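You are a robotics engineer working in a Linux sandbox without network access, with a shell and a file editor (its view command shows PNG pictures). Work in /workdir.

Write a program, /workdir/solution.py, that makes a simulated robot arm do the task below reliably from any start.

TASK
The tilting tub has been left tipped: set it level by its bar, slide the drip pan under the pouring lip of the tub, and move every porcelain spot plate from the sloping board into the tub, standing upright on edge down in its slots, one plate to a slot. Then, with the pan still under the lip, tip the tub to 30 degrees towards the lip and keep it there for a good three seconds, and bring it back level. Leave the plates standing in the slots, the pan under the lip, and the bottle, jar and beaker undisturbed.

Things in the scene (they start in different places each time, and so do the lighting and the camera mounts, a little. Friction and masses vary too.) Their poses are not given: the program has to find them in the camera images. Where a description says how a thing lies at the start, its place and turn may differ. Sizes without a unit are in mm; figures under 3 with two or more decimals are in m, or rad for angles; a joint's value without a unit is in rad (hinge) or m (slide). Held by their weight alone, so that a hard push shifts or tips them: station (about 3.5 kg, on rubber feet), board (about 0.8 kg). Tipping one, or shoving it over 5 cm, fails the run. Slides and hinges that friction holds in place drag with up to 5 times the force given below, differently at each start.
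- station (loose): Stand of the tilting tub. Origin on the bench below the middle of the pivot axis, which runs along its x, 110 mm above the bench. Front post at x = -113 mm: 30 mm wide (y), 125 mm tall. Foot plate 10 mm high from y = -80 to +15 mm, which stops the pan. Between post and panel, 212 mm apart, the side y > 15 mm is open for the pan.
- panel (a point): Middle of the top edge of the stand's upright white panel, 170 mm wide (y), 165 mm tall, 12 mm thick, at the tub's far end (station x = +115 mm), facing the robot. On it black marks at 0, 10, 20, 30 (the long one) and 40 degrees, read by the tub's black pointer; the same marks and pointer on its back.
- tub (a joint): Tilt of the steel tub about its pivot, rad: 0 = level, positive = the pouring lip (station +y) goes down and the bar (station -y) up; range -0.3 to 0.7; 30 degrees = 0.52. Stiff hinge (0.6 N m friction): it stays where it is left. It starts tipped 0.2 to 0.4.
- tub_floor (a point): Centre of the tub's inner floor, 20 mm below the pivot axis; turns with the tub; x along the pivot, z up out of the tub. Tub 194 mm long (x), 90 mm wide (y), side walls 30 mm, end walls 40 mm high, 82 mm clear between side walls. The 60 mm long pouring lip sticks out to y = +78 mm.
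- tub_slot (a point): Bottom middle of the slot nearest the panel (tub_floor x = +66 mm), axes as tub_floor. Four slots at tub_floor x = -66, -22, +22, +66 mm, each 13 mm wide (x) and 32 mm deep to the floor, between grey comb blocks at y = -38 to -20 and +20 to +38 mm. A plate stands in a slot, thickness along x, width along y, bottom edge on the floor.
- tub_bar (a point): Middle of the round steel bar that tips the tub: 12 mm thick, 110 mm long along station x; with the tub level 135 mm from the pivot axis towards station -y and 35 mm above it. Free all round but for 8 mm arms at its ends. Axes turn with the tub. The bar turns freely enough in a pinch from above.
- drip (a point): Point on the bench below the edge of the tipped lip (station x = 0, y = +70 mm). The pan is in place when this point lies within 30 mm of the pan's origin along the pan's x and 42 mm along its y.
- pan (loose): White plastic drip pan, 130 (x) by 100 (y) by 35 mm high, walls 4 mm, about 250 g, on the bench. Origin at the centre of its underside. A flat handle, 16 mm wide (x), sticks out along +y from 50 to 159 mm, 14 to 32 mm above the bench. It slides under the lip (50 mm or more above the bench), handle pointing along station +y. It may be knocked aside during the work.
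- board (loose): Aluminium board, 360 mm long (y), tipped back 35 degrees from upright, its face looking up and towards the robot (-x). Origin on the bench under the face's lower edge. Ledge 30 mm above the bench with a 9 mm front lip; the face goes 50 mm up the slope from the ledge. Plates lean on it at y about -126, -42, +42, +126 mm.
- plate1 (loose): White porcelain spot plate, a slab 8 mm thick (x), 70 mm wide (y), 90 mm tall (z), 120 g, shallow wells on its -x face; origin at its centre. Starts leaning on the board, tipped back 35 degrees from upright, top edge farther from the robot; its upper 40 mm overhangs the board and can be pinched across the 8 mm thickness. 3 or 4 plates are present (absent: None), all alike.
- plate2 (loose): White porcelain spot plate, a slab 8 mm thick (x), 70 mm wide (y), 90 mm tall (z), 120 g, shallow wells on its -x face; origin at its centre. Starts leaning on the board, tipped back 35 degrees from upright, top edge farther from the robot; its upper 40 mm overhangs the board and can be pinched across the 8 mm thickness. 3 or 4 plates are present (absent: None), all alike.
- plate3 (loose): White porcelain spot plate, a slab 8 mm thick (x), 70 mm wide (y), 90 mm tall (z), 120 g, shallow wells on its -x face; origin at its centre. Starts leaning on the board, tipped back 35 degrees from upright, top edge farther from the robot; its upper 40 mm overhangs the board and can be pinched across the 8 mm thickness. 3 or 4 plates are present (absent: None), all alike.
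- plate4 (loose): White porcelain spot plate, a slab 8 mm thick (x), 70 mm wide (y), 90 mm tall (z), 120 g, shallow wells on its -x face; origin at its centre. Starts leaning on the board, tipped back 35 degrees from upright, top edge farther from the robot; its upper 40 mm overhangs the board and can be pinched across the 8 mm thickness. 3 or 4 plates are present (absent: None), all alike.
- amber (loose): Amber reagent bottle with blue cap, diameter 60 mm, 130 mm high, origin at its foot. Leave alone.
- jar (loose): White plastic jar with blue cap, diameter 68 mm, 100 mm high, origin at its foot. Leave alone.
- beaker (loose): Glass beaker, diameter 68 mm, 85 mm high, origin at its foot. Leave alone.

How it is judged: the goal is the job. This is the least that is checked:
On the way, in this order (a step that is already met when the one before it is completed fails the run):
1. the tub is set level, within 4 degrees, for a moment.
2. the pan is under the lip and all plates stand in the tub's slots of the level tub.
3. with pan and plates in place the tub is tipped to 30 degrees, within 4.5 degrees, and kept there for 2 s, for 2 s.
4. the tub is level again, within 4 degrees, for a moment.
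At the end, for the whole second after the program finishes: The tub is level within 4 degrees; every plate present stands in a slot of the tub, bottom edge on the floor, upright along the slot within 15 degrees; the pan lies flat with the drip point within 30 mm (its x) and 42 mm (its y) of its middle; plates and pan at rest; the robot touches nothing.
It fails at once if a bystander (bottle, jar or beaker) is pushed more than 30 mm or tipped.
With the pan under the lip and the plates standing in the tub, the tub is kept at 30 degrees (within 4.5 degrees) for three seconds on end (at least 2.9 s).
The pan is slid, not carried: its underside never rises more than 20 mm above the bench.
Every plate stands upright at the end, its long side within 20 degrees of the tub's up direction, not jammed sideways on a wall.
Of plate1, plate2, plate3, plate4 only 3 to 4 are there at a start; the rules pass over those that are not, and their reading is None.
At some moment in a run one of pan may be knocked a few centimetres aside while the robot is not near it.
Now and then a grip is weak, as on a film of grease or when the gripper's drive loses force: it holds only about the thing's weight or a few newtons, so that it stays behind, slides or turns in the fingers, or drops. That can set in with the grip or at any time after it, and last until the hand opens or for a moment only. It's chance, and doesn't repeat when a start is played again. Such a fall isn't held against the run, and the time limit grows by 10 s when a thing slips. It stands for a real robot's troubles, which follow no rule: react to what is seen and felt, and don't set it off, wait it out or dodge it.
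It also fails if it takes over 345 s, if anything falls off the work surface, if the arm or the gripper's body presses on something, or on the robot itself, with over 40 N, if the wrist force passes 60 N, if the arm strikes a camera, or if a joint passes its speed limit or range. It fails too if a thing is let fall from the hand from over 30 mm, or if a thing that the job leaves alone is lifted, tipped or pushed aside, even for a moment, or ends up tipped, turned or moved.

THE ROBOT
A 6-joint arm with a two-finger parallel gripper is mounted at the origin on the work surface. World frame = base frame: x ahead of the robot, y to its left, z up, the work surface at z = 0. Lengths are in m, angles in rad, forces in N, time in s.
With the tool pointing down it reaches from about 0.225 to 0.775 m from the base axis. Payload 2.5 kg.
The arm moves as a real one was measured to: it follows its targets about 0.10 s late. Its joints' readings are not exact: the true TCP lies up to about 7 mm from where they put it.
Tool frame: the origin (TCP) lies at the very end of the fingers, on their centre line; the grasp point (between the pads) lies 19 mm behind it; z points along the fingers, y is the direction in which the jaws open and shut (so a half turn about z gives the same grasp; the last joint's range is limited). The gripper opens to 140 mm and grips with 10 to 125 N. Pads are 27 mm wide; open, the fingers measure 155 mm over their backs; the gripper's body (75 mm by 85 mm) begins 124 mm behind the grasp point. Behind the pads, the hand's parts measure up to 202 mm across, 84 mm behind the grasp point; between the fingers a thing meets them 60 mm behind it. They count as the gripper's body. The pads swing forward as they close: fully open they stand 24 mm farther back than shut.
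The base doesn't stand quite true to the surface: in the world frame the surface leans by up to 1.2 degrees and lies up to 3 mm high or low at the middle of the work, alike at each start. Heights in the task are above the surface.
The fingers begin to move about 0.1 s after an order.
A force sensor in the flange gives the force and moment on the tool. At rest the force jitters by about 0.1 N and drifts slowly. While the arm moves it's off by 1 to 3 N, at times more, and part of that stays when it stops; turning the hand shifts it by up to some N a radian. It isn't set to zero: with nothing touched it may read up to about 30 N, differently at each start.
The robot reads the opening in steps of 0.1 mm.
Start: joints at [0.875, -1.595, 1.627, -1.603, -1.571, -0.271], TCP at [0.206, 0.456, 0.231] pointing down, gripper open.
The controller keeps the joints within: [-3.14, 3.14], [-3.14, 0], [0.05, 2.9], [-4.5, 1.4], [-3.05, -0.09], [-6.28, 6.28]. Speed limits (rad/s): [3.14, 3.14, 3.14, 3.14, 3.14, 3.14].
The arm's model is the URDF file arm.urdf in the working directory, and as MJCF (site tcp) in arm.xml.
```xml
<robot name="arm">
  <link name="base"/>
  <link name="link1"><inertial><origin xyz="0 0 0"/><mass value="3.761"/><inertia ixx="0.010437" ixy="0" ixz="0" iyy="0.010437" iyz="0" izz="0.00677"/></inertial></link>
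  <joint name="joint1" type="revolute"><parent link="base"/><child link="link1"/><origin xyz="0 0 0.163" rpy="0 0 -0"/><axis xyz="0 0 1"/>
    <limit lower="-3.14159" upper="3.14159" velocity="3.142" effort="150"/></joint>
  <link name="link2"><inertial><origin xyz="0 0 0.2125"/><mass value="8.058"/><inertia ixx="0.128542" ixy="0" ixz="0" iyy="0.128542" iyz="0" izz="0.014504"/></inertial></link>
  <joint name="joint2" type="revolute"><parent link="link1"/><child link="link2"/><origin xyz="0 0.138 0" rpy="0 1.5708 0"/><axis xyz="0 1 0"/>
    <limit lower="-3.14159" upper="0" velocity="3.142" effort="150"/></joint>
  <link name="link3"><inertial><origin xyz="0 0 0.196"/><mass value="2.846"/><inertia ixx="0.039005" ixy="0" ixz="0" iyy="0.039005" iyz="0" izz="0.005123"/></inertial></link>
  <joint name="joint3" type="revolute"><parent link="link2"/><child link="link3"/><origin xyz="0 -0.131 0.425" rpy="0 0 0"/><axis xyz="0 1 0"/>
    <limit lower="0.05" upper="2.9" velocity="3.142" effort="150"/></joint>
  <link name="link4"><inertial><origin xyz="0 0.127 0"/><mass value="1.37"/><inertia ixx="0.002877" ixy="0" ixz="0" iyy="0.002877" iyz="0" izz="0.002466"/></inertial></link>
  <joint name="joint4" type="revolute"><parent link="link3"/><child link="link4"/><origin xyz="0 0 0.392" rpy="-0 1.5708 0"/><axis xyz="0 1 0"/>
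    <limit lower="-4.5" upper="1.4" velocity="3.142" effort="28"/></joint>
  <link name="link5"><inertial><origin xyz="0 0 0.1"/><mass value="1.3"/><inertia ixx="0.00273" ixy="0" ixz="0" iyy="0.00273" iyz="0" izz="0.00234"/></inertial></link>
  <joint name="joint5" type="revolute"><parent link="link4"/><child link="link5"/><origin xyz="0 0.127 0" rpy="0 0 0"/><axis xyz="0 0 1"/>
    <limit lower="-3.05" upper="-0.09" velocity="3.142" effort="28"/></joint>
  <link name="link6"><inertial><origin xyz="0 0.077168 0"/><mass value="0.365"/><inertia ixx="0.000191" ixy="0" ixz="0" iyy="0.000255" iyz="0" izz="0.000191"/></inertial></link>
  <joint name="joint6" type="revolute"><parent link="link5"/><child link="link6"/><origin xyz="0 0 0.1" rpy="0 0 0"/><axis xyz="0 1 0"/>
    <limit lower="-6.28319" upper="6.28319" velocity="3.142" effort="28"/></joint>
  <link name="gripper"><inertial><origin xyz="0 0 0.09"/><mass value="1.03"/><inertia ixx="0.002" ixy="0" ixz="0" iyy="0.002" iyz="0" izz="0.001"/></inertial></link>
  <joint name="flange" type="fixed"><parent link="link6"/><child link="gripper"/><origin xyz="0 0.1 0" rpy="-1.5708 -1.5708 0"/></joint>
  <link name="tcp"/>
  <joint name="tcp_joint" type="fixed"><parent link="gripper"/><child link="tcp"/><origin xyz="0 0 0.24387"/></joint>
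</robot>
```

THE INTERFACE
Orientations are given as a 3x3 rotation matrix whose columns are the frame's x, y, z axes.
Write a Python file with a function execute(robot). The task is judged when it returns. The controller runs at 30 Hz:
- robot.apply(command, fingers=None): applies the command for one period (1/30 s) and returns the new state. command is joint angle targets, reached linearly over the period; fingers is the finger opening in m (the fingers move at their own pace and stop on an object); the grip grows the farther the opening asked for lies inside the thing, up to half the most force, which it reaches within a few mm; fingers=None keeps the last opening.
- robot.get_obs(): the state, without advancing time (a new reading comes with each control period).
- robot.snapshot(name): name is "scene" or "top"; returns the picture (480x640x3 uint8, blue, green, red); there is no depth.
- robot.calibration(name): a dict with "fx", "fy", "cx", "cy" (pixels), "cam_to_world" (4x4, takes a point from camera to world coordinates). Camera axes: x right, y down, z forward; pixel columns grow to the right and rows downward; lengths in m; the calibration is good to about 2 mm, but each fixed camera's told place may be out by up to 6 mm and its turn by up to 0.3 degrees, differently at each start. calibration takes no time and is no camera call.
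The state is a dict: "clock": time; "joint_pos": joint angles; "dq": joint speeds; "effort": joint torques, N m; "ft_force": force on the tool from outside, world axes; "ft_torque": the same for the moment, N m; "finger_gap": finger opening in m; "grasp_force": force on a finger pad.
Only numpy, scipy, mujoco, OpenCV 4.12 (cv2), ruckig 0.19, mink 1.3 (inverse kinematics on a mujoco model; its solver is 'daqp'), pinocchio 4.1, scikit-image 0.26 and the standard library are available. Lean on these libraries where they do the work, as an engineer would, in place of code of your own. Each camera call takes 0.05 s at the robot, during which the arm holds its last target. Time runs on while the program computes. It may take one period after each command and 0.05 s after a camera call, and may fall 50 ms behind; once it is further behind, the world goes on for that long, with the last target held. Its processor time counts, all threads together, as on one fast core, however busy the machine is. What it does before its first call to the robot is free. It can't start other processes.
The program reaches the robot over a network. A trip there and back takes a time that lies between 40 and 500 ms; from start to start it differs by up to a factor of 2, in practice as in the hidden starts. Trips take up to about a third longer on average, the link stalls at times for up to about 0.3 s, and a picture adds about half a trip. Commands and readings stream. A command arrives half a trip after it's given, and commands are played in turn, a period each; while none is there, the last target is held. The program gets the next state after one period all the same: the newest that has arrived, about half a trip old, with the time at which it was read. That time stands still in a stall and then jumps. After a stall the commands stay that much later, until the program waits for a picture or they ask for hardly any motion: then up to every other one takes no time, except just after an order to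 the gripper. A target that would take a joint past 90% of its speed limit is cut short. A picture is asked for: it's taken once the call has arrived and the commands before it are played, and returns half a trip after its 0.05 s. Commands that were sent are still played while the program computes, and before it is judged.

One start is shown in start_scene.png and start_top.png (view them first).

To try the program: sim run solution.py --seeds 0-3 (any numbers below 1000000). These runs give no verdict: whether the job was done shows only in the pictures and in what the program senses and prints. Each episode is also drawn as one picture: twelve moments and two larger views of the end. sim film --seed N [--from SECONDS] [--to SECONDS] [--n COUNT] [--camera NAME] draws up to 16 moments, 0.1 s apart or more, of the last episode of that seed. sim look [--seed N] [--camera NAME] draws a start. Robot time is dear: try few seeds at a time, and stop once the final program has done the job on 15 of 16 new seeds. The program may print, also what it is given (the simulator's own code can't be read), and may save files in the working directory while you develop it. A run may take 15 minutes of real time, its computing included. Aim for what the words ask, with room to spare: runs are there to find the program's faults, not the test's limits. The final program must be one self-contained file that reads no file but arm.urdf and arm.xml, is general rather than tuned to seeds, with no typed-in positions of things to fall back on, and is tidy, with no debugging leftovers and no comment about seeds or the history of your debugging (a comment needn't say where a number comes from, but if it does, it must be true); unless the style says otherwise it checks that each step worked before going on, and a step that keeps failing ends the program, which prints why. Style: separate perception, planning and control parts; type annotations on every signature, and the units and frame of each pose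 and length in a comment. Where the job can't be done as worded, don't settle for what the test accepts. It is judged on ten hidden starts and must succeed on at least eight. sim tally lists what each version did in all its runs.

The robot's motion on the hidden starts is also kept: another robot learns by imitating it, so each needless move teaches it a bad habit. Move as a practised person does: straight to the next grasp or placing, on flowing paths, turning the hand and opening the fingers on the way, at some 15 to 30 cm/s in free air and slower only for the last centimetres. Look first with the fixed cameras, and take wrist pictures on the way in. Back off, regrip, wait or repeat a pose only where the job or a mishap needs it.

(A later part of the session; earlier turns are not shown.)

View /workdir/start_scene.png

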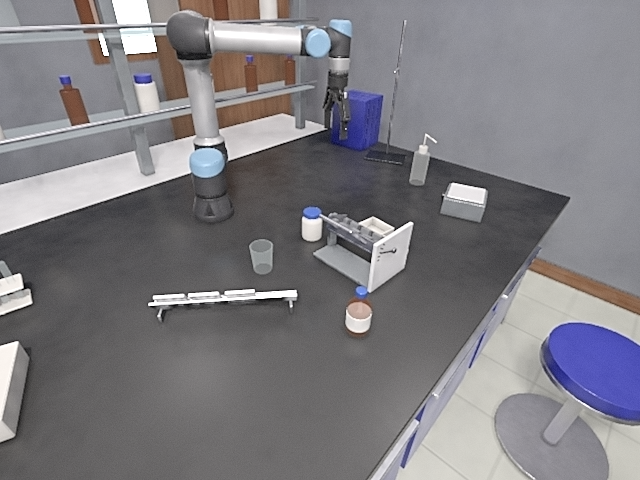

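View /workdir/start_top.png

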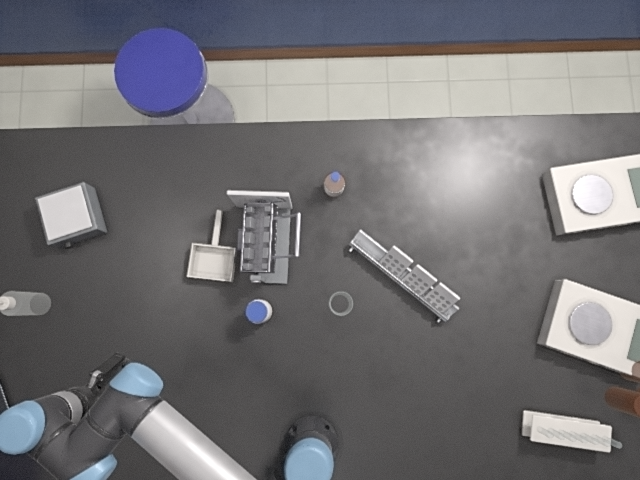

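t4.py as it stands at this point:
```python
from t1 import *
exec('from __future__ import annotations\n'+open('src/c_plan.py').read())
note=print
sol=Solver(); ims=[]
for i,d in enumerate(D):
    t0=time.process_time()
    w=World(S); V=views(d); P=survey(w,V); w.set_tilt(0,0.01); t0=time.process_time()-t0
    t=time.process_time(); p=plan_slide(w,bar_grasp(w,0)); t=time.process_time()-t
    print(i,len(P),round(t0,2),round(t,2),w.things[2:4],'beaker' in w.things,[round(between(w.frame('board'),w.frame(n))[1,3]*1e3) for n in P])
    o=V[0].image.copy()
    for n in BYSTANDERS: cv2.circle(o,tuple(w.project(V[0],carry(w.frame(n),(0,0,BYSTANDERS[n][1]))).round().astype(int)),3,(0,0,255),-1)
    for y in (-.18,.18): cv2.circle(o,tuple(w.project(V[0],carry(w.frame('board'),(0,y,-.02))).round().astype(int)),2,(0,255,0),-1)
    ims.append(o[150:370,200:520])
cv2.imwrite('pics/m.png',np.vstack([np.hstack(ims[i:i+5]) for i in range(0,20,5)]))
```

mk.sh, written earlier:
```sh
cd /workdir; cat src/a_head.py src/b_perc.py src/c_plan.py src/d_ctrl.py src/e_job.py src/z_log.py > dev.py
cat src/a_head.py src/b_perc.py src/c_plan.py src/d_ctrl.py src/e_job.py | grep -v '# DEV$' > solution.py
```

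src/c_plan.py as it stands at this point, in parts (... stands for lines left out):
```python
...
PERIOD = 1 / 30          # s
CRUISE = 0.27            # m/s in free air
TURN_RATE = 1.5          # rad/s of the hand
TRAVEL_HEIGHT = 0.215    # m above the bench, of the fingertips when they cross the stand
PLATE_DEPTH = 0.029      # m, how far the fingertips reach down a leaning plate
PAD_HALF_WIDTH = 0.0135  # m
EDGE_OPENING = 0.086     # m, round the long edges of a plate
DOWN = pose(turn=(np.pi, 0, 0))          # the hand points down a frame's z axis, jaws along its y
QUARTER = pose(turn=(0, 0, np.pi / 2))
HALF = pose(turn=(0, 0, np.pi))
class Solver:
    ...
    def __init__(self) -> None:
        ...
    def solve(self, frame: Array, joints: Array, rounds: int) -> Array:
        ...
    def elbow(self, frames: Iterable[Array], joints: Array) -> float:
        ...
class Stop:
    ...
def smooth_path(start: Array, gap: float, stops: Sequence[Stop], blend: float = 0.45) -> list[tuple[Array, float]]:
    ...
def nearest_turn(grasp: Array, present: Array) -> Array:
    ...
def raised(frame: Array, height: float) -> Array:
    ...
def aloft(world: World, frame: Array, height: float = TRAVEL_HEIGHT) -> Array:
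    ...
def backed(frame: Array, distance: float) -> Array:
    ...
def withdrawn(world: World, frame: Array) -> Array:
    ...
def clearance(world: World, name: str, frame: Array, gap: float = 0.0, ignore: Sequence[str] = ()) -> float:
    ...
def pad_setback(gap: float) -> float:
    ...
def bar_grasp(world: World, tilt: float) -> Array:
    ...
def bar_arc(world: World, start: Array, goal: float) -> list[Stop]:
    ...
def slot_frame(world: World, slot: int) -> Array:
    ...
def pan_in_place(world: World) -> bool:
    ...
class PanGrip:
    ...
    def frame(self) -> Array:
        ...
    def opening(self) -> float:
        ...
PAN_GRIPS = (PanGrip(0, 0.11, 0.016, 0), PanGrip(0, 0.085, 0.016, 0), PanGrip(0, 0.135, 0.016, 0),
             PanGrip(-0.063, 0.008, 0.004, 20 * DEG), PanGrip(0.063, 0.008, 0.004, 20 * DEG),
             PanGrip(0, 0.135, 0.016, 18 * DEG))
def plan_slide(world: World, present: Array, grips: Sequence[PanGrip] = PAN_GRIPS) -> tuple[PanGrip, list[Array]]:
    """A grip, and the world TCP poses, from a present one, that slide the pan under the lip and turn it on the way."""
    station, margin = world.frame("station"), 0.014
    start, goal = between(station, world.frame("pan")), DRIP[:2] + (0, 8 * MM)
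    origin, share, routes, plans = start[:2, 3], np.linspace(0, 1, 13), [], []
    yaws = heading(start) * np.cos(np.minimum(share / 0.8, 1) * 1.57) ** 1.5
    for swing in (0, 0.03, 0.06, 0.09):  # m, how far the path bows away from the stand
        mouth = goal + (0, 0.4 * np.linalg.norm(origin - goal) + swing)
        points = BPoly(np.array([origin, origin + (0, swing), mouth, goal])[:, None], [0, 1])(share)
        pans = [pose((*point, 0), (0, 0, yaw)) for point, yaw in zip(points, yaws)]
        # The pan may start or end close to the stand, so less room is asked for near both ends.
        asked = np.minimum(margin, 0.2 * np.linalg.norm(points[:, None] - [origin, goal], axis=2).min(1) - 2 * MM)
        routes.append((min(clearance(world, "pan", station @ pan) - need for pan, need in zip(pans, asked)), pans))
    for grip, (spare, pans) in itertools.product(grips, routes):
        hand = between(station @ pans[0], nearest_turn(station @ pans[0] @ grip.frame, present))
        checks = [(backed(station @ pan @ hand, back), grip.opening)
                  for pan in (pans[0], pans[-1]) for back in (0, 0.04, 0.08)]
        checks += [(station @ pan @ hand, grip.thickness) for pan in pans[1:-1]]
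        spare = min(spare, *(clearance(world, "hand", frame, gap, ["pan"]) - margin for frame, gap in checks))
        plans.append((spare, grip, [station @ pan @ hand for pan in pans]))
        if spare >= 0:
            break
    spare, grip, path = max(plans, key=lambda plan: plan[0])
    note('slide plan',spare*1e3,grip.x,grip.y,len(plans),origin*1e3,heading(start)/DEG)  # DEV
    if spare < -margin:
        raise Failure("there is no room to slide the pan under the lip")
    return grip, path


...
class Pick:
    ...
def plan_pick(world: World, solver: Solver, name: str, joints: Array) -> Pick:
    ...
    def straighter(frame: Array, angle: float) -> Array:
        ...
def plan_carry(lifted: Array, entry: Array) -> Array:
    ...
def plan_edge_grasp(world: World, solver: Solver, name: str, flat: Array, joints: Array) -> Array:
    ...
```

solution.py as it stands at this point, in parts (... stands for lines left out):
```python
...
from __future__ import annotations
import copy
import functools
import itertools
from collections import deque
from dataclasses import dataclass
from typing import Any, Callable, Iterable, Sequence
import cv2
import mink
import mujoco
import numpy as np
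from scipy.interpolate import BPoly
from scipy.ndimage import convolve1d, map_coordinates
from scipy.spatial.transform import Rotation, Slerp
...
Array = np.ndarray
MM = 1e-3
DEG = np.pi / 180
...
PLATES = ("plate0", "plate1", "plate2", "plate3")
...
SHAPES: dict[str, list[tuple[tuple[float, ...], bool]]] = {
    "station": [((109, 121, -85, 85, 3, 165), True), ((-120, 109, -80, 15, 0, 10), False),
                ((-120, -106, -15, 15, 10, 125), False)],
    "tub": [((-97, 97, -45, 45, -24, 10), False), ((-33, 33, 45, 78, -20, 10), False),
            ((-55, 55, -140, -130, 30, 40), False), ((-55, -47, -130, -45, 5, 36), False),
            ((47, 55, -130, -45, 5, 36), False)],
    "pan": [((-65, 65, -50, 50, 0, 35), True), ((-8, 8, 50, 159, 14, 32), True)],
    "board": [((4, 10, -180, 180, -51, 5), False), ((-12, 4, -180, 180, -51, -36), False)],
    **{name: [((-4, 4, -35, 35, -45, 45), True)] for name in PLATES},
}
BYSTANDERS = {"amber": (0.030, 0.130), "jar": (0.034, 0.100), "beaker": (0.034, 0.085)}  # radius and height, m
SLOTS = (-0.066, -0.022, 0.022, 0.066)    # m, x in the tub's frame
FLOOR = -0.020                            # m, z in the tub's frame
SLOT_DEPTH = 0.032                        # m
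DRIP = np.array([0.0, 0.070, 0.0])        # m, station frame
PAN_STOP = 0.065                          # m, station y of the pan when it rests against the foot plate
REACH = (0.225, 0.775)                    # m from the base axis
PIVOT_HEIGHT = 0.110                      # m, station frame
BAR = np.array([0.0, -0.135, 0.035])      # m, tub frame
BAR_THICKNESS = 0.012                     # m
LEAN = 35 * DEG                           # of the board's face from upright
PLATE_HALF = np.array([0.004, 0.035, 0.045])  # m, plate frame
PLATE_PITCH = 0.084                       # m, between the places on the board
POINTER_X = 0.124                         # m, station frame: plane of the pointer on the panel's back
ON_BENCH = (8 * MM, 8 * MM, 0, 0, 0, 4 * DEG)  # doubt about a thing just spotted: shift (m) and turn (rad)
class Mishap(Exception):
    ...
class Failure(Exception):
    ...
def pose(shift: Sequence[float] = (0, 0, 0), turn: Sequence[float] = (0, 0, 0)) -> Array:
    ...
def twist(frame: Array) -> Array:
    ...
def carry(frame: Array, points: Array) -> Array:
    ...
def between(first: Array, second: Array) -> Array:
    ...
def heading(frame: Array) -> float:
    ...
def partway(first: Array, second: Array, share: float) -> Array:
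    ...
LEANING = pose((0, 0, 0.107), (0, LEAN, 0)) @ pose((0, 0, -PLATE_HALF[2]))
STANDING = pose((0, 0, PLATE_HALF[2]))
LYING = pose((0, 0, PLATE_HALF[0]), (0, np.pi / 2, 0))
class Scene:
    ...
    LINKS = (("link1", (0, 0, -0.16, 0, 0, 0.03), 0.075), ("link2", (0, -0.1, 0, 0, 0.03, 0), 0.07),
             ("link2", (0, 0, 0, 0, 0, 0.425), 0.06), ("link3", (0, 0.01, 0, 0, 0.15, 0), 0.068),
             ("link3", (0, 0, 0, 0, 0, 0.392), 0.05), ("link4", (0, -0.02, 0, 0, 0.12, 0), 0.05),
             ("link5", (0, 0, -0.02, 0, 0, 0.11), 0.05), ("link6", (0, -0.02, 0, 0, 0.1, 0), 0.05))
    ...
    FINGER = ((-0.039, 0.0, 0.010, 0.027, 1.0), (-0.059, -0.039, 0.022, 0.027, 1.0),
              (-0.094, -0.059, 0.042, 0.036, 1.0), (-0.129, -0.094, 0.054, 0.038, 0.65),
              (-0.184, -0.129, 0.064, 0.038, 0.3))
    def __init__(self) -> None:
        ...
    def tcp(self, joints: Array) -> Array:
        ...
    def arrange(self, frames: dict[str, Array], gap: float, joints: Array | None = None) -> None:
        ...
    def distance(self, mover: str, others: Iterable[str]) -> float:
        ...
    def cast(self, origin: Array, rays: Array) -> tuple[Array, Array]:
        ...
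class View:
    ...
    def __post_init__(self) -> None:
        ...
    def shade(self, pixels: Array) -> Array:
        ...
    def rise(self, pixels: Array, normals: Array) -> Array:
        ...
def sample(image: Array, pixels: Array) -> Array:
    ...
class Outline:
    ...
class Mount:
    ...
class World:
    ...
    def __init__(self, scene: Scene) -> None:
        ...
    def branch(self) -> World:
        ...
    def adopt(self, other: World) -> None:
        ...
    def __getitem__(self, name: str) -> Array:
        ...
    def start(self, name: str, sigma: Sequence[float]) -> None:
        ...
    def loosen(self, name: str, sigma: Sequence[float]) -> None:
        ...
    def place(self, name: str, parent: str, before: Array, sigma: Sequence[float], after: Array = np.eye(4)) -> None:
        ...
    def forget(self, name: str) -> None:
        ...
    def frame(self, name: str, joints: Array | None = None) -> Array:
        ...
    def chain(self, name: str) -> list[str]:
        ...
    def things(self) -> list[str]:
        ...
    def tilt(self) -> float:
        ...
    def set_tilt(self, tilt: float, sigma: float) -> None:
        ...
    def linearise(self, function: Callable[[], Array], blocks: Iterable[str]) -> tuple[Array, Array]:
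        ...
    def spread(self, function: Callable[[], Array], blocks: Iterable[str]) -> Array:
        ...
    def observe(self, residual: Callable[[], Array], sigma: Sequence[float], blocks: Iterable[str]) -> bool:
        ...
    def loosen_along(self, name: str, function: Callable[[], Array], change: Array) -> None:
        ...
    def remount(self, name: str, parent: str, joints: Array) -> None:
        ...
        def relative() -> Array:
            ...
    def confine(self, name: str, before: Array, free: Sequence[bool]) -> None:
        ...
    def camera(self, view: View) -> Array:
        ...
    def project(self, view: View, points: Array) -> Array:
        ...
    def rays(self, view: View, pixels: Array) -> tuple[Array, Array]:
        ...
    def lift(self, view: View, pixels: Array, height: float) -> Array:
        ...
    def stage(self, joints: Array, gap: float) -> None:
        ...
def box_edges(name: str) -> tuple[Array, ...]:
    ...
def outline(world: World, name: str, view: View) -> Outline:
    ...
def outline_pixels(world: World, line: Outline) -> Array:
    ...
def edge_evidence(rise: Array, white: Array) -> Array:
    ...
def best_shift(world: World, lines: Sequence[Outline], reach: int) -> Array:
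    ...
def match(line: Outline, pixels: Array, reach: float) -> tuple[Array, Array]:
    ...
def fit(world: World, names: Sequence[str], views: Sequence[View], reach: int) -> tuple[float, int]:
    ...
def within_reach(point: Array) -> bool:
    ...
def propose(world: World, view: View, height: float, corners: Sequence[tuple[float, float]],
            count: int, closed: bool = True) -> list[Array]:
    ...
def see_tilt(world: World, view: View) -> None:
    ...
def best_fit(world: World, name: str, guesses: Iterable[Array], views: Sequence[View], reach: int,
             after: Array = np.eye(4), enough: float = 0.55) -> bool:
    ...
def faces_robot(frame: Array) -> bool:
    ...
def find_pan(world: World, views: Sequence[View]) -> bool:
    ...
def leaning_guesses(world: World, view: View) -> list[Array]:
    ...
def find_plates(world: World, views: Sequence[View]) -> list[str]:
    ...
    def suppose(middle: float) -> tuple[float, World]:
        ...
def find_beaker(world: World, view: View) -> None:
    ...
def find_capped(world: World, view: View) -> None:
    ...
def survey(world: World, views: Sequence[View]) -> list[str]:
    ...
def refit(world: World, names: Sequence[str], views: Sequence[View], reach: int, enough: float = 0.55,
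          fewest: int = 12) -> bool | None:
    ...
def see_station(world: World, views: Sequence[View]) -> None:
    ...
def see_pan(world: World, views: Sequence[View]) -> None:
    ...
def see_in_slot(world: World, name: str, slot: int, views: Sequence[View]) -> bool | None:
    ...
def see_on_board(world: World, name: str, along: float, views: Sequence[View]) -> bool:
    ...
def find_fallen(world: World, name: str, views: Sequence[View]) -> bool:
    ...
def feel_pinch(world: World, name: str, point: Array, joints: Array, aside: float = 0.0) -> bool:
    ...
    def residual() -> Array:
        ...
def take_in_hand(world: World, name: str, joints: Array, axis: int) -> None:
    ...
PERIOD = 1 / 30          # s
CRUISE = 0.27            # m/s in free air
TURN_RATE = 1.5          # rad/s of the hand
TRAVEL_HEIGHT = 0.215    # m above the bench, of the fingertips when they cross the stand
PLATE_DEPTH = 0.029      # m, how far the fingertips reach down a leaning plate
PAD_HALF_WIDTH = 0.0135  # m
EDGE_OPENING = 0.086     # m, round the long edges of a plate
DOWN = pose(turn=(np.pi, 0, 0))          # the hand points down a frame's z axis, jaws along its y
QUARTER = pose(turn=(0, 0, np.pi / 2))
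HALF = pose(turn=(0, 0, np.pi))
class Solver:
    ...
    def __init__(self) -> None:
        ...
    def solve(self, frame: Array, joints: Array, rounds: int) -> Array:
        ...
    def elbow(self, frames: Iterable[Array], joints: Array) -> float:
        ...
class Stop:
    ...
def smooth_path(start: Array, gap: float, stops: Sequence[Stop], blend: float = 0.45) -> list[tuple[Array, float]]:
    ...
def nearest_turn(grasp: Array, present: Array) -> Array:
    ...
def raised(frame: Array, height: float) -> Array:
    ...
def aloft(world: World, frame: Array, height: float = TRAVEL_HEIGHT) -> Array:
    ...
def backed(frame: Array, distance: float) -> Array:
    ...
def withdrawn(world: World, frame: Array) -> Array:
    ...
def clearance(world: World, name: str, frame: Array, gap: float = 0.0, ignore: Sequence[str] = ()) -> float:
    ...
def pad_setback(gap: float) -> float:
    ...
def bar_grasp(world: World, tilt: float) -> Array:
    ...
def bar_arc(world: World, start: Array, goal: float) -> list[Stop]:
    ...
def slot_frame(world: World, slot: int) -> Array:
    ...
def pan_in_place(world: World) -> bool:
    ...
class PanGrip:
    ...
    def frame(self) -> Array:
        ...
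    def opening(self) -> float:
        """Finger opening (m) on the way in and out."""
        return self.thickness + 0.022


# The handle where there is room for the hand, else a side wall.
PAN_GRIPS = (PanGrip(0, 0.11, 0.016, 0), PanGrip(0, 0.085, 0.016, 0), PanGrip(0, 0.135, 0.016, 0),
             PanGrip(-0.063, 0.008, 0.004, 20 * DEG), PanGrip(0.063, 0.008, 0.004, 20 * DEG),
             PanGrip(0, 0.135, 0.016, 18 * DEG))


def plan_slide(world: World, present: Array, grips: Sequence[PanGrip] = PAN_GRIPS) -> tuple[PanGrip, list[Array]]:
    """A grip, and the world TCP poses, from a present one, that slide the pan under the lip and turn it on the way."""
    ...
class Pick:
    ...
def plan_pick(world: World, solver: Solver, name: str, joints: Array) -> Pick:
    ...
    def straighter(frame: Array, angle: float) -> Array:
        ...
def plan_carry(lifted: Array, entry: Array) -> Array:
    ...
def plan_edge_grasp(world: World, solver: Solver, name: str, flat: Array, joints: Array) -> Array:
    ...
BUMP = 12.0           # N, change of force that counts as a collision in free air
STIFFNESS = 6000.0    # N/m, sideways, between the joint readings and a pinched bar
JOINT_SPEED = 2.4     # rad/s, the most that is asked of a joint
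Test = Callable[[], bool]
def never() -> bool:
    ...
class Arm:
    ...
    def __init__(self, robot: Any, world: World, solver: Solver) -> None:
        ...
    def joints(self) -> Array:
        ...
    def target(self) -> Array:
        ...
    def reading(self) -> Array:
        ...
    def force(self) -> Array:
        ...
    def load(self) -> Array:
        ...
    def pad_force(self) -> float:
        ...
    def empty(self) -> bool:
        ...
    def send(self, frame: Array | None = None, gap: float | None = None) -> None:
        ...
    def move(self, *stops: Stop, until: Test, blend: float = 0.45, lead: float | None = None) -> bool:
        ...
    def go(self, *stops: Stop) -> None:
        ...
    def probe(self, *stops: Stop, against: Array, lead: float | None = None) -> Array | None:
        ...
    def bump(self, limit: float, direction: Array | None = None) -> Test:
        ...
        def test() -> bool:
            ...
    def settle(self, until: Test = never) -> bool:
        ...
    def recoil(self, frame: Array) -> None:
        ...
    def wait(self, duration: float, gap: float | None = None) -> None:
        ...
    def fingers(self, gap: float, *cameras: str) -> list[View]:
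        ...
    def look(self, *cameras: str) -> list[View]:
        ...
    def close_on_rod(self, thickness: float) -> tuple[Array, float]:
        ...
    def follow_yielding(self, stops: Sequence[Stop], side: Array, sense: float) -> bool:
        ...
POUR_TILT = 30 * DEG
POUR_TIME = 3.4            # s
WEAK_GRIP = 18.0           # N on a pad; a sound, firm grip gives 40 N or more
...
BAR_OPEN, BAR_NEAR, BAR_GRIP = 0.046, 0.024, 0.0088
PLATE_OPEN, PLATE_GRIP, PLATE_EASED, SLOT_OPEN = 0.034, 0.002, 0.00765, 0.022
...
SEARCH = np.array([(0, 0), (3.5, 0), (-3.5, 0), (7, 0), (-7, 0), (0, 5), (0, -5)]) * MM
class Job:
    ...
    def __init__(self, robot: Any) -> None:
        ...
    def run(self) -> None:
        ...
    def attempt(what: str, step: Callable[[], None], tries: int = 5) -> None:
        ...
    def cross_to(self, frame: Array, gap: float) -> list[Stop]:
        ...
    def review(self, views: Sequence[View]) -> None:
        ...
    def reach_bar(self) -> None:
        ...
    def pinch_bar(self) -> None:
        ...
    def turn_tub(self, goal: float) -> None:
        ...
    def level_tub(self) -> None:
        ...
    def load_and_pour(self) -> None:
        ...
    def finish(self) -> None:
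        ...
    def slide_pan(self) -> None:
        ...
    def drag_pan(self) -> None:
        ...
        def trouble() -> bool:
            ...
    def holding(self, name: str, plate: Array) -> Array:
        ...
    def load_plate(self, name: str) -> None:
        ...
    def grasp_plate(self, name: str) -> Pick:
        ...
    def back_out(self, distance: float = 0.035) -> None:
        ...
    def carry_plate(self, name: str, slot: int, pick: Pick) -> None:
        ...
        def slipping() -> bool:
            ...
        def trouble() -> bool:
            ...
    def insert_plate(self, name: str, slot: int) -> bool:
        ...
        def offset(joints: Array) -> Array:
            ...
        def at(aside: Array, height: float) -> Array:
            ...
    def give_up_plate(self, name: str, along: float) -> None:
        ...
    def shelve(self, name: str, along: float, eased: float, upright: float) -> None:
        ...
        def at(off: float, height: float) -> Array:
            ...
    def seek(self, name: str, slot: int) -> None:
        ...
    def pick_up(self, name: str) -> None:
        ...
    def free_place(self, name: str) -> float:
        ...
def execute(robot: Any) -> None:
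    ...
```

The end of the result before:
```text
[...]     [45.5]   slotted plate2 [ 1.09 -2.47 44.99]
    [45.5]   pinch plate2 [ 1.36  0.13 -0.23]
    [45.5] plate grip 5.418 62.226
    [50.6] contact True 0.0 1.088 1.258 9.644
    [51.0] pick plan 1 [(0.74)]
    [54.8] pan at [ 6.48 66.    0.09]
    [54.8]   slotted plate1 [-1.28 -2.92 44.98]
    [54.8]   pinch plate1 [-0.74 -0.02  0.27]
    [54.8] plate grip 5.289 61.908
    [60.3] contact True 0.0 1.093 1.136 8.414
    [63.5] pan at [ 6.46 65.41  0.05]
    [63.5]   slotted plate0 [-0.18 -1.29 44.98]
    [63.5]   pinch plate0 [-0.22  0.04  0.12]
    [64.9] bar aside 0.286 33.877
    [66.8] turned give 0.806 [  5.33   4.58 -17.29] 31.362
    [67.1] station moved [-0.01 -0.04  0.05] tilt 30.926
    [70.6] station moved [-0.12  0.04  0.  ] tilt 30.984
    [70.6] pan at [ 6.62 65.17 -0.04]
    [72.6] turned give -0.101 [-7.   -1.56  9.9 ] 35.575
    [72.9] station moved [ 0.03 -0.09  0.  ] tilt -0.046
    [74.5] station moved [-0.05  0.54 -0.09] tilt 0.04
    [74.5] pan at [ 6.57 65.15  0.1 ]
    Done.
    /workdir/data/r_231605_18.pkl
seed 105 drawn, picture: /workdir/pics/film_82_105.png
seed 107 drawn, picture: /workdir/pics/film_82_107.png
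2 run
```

```bash
cd /workdir && export OMP_NUM_THREADS=1 OPENBLAS_NUM_THREADS=1 && sed -i 's/0.008, 0.004, 20 \* DEG/0.009, 0.004, 22 * DEG/g' src/c_plan.py && sh mk.sh && python t4.py 2>&1 | grep 'slide plan' | grep -e '0.063' | cut -c1-70; md5sum solution.py && sim run solution.py --seeds 108-115 | tee logs/f108.txt | sed 's/(forces.*limit)//'
```

```text
slide plan 2.9205718681426918 -0.063 0.009 13 [-121.91  157.69] -93.66
slide plan 2.920570625845739 -0.063 0.009 13 [-99.33 145.79] -93.24276
slide plan 2.920538907470431 -0.063 0.009 13 [-113.66  116.73] -82.337
6d0b755c109e457a5326108597f566e2  solution.py
seed 108: ran (74.97 s, 2.79 s of it while the program computed)
  peaks : {'wrist_N': 16.79, 'joint_speed': 0.51}
  printed:
    Done.
seed 109: ran (72.04 s, 1.88 s of it while the program computed)
  peaks : {'wrist_N': 18.93, 'joint_speed': 0.55}
  printed:
    Done.
seed 110: ran (69.76 s, 2.81 s of it while the program computed)
  peaks : {'wrist_N': 17.21, 'joint_speed': 0.55}
  printed:
    Done.
seed 111: ran (69.14 s, 2.66 s of it while the program computed)
  peaks : {'wrist_N': 18.89, 'joint_speed': 0.46}
  printed:
    Done.
seed 112: ran (68.09 s, 2.99 s of it while the program computed)
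  peaks : {'wrist_N': 17.6, 'joint_speed': 0.45}
  printed:
    Trying to put a plate in the tub: the plate slipped.
    Done.
seed 113: ran (62.83 s, 1.83 s of it while the program computed)
  peaks : {'wrist_N': 19.91, 'joint_speed': 0.54}
  printed:
    Done.
seed 114: ran (83.59 s, 2.64 s of it while the program computed)
  peaks : {'wrist_N': 15.29, 'joint_speed': 0.55}
  printed:
    Trying to put a plate in the tub: the plate slipped.
    Trying to pour: the pan isn't under the lip.
    Done.
seed 115: ran (60.48 s, 2.77 s of it while the program computed)
  peaks : {'wrist_N': 18.24, 'joint_speed': 0.55}
  printed:
    Done.
seed 108 drawn, picture: /workdir/pics/film_90_108.png
seed 109 drawn, picture: /workdir/pics/film_90_109.png
seed 110 drawn, picture: /workdir/pics/film_90_110.png
seed 111 drawn, picture: /workdir/pics/film_90_111.png
seed 112 drawn, picture: /workdir/pics/film_90_112.png
seed 113 drawn, picture: /workdir/pics/film_90_113.png
seed 114 drawn, picture: /workdir/pics/film_90_114.png
seed 115 drawn, picture: /workdir/pics/film_90_115.png
8 run
```

```bash
cd /workdir && sim run solution.py --seeds 116-123 | tee logs/f116.txt | sed 's/(forces.*limit)//'; cat > ends.py <<'E'
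import cv2,numpy as np,re,sys
for k,f in enumerate(sys.argv[1:]):
    R=[]
    for s,p in re.findall(r'seed (\d+) drawn, picture: (\S+)',open(f).read()):
        im=cv2.imread(p); t=im[675+150:675+330,140:460]; c=im[675+130:675+310,600+110:600+430]
        o=cv2.resize(np.hstack([t,c]),None,fx=1.5,fy=1.5,interpolation=cv2.INTER_CUBIC); cv2.putText(o,s,(4,20),0,.7,(0,255,255),2); R.append(o)
    cv2.imwrite(f'pics/e{k}.png',np.vstack([np.hstack(R[i:i+2]) for i in range(0,8,2)]))
E
python ends.py logs/f108.txt logs/f116.txt
```

View /workdir/pics/e0.png

View /workdir/pics/e1.png

```text
seed 116: ran (66.43 s, 2.67 s of it while the program computed)
  peaks : {'wrist_N': 20.16, 'joint_speed': 0.54}
  printed:
    Done.
seed 117: ran (61.93 s, 2.91 s of it while the program computed)
  peaks : {'wrist_N': 14.0, 'joint_speed': 0.46}
  printed:
    Done.
seed 118: ran (84.14 s, 3.0 s of it while the program computed)
  peaks : {'wrist_N': 20.36, 'joint_speed': 0.55}
  printed:
    Trying to pour: the pan left its place during the pour.
    Done.
seed 119: ran (79.43 s, 3.05 s of it while the program computed)
  peaks : {'wrist_N': 19.78, 'joint_speed': 0.57}
  printed:
    Trying to put a plate in the tub: the plate slipped.
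    Done.
seed 120: ran (69.03 s, 1.88 s of it while the program computed)
  peaks : {'wrist_N': 17.57, 'joint_speed': 0.55}
  printed:
    Done.
seed 121: ran (77.47 s, 3.2 s of it while the program computed)
  peaks : {'wrist_N': 13.25, 'joint_speed': 0.48}
  printed:
    Done.
seed 122: ran (71.36 s, 2.2 s of it while the program computed)
  peaks : {'wrist_N': 18.4, 'joint_speed': 0.57}
  printed:
    Trying to pour: the pan isn't under the lip.
    Done.
seed 123: ran (76.38 s, 2.91 s of it while the program computed)
  peaks : {'wrist_N': 15.76, 'joint_speed': 0.55}
  printed:
    Trying to pour: the pan left its place during the pour.
    Done.
seed 116 drawn, picture: /workdir/pics/film_98_116.png
seed 117 drawn, picture: /workdir/pics/film_98_117.png
seed 118 drawn, picture: /workdir/pics/film_98_118.png
seed 119 drawn, picture: /workdir/pics/film_98_119.png
seed 120 drawn, picture: /workdir/pics/film_98_120.png
seed 121 drawn, picture: /workdir/pics/film_98_121.png
seed 122 drawn, picture: /workdir/pics/film_98_122.png
seed 123 drawn, picture: /workdir/pics/film_98_123.png
8 run
```

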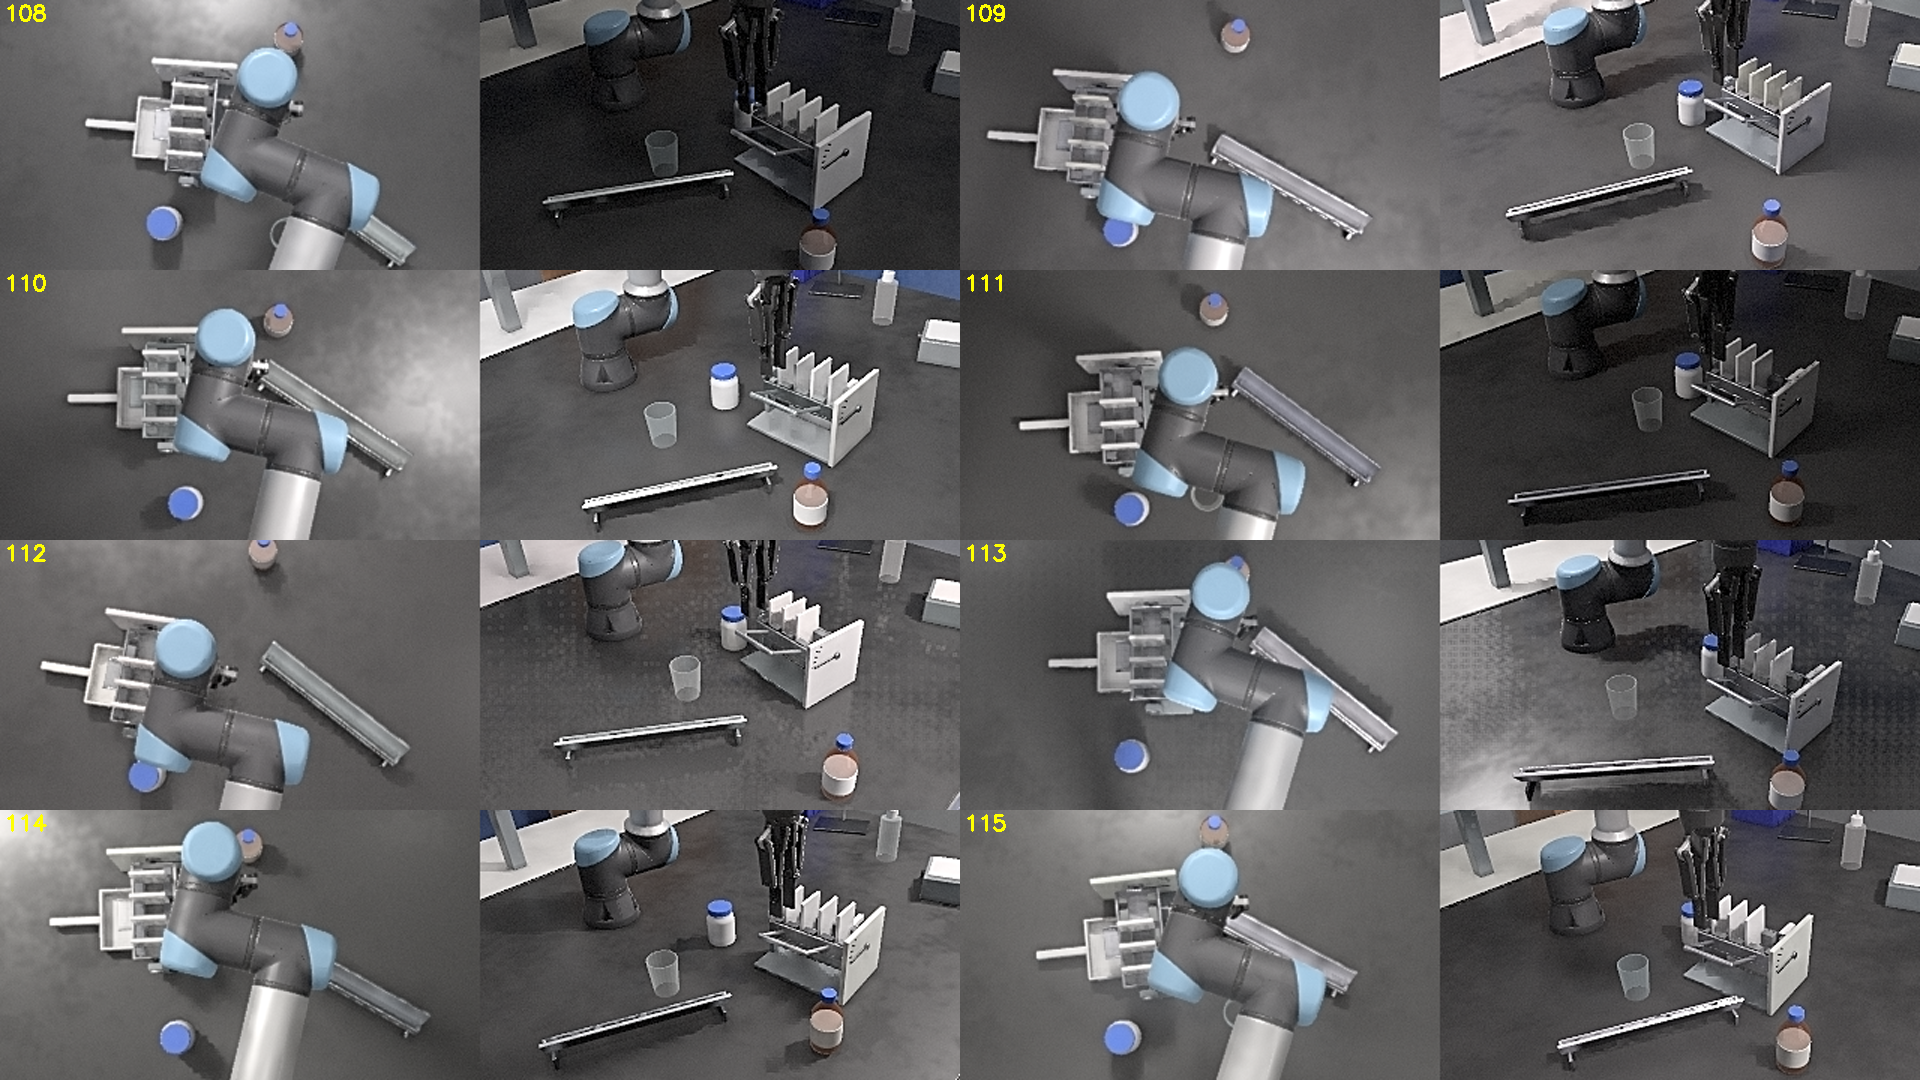

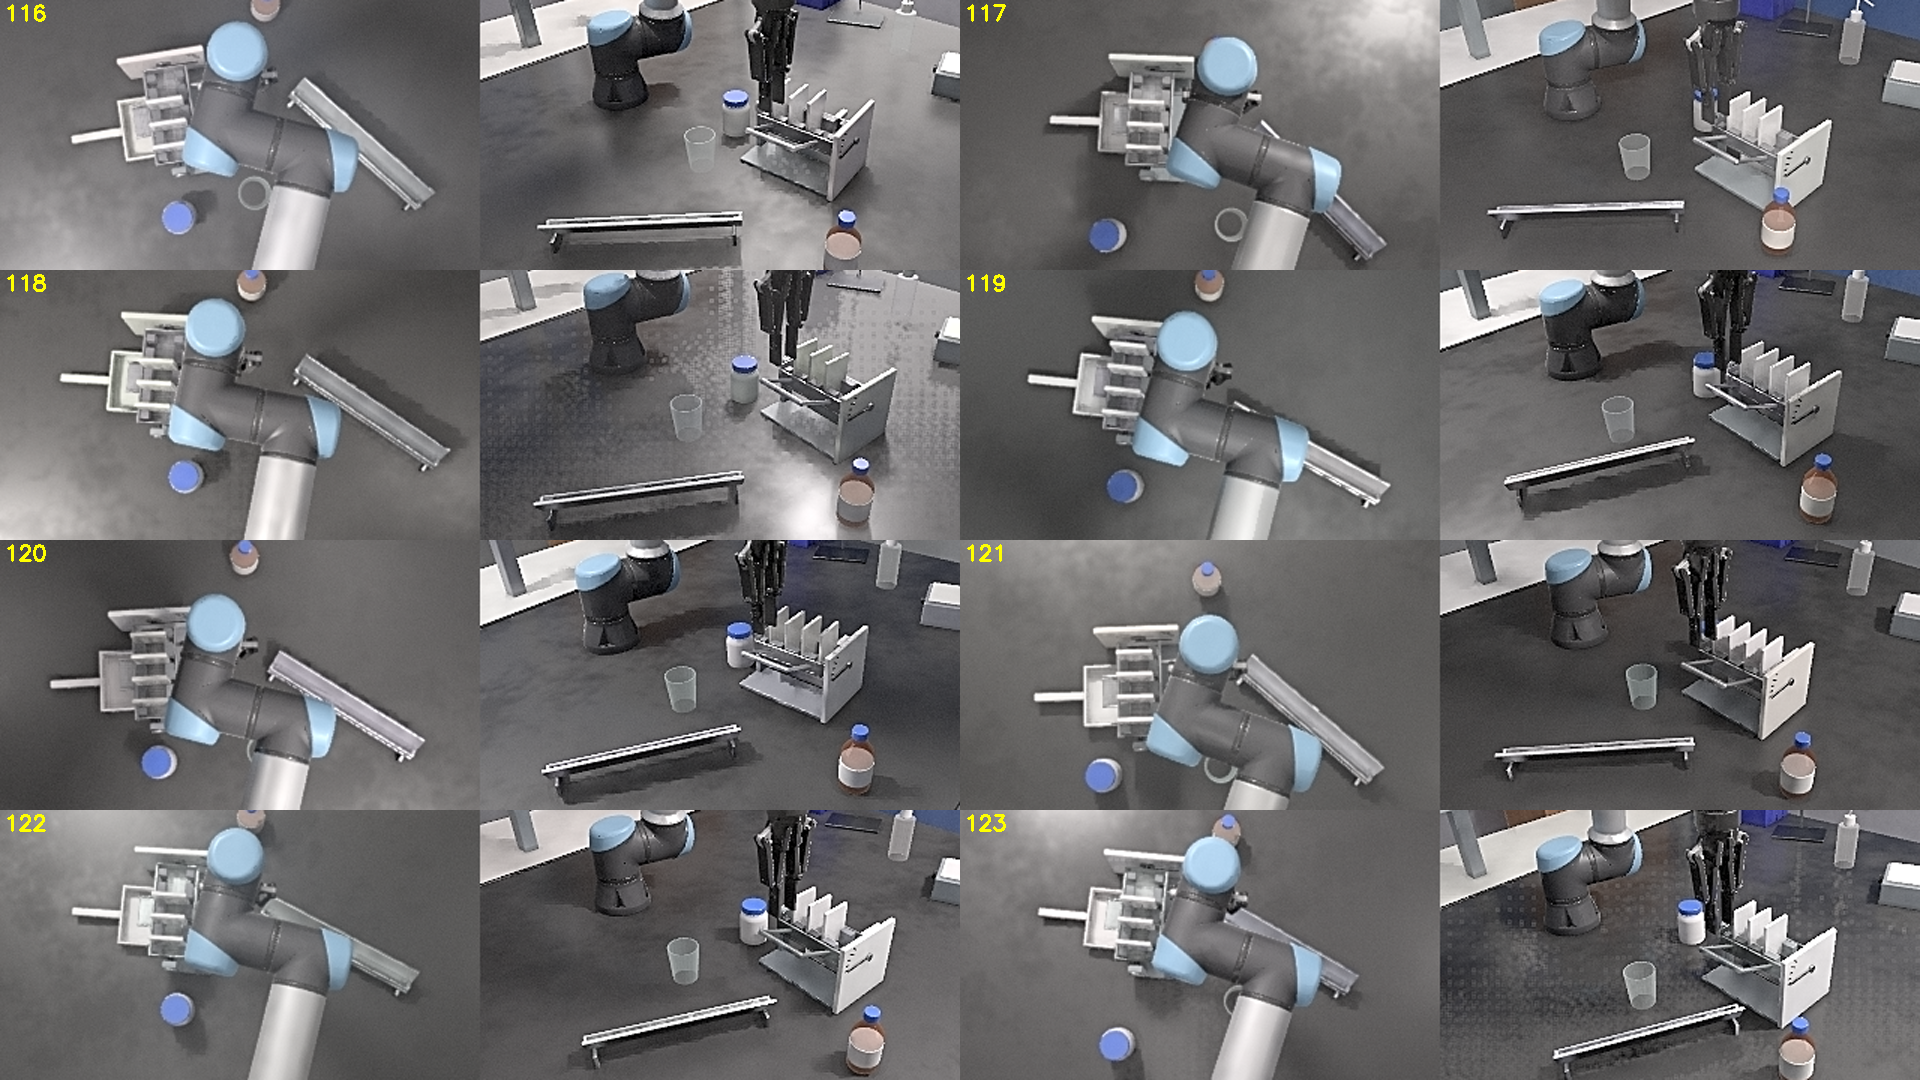

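```bash
cd /workdir && sim tally | tail -9; md5sum solution.py; grep -n -i -E 'seed|# DEV|note\(|open\(|from_file|from_xml' solution.py; sim film --seed 117 --from 52.5 --to 60 --n 16
```

```text
version 9, dev2.py: 4 runs, on seeds 10-13; peak wrist force 60 N, highest fall 149 mm, largest shift of a thing to be left alone 8 mm
version 10, dev.py: 8 runs, on seeds 20-27; peak wrist force 35 N, highest fall 0 mm, largest shift of a thing to be left alone 2 mm
version 11, dev.py: 4 runs, on seeds 28-31; peak wrist force 32 N, highest fall 0 mm, largest shift of a thing to be left alone 2 mm
version 12, dev2.py: 4 runs, on seeds 10-13; peak wrist force 15 N, highest fall 135 mm, largest shift of a thing to be left alone 33 mm
version 13, dev2.py: 4 runs, on seeds 10,14-16; peak wrist force 15 N, highest fall 149 mm, largest shift of a thing to be left alone 3 mm
version 14, solution.py: 8 runs, on seeds 100-107; peak wrist force 62 N, highest fall 0 mm, largest shift of a thing to be left alone 1 mm
version 15, dev.py: 2 runs, on seeds 105,107; peak wrist force 63 N, highest fall 0 mm, largest shift of a thing to be left alone 2 mm
version 16, dev2.py: 2 runs, on seeds 105,107; peak wrist force 38 N, highest fall 1 mm, largest shift of a thing to be left alone 1 mm
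version 17, solution.py as it stands: 16 runs, on seeds 108-123; peak wrist force 20 N, highest fall 0 mm, largest shift of a thing to be left alone 3 mm
6d0b755c109e457a5326108597f566e2  solution.py
136:        spec = mujoco.MjSpec.from_file("arm.xml")
840:        model = mujoco.MjModel.from_xml_path("arm.xml")
picture: /workdir/pics/part_8_117.png
```

View /workdir/pics/part_8_117.png

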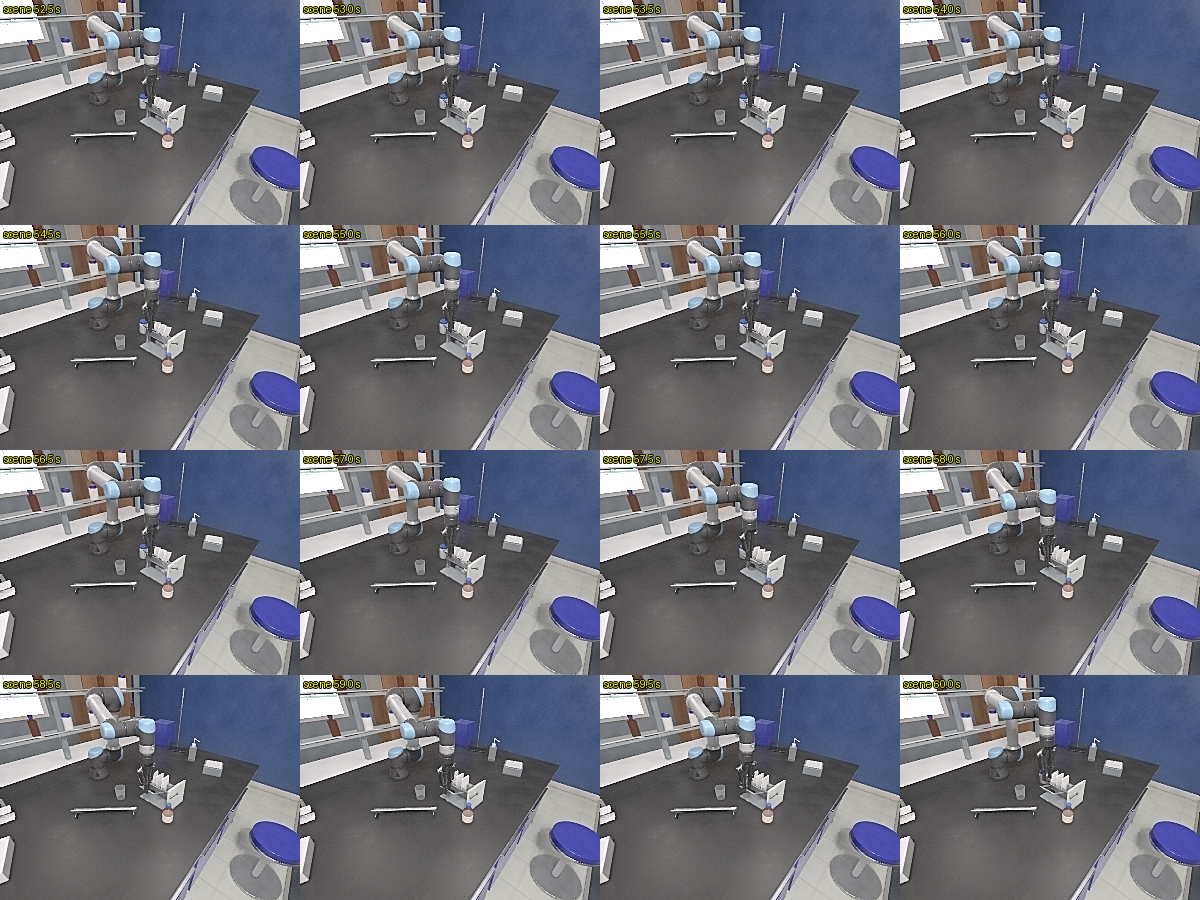

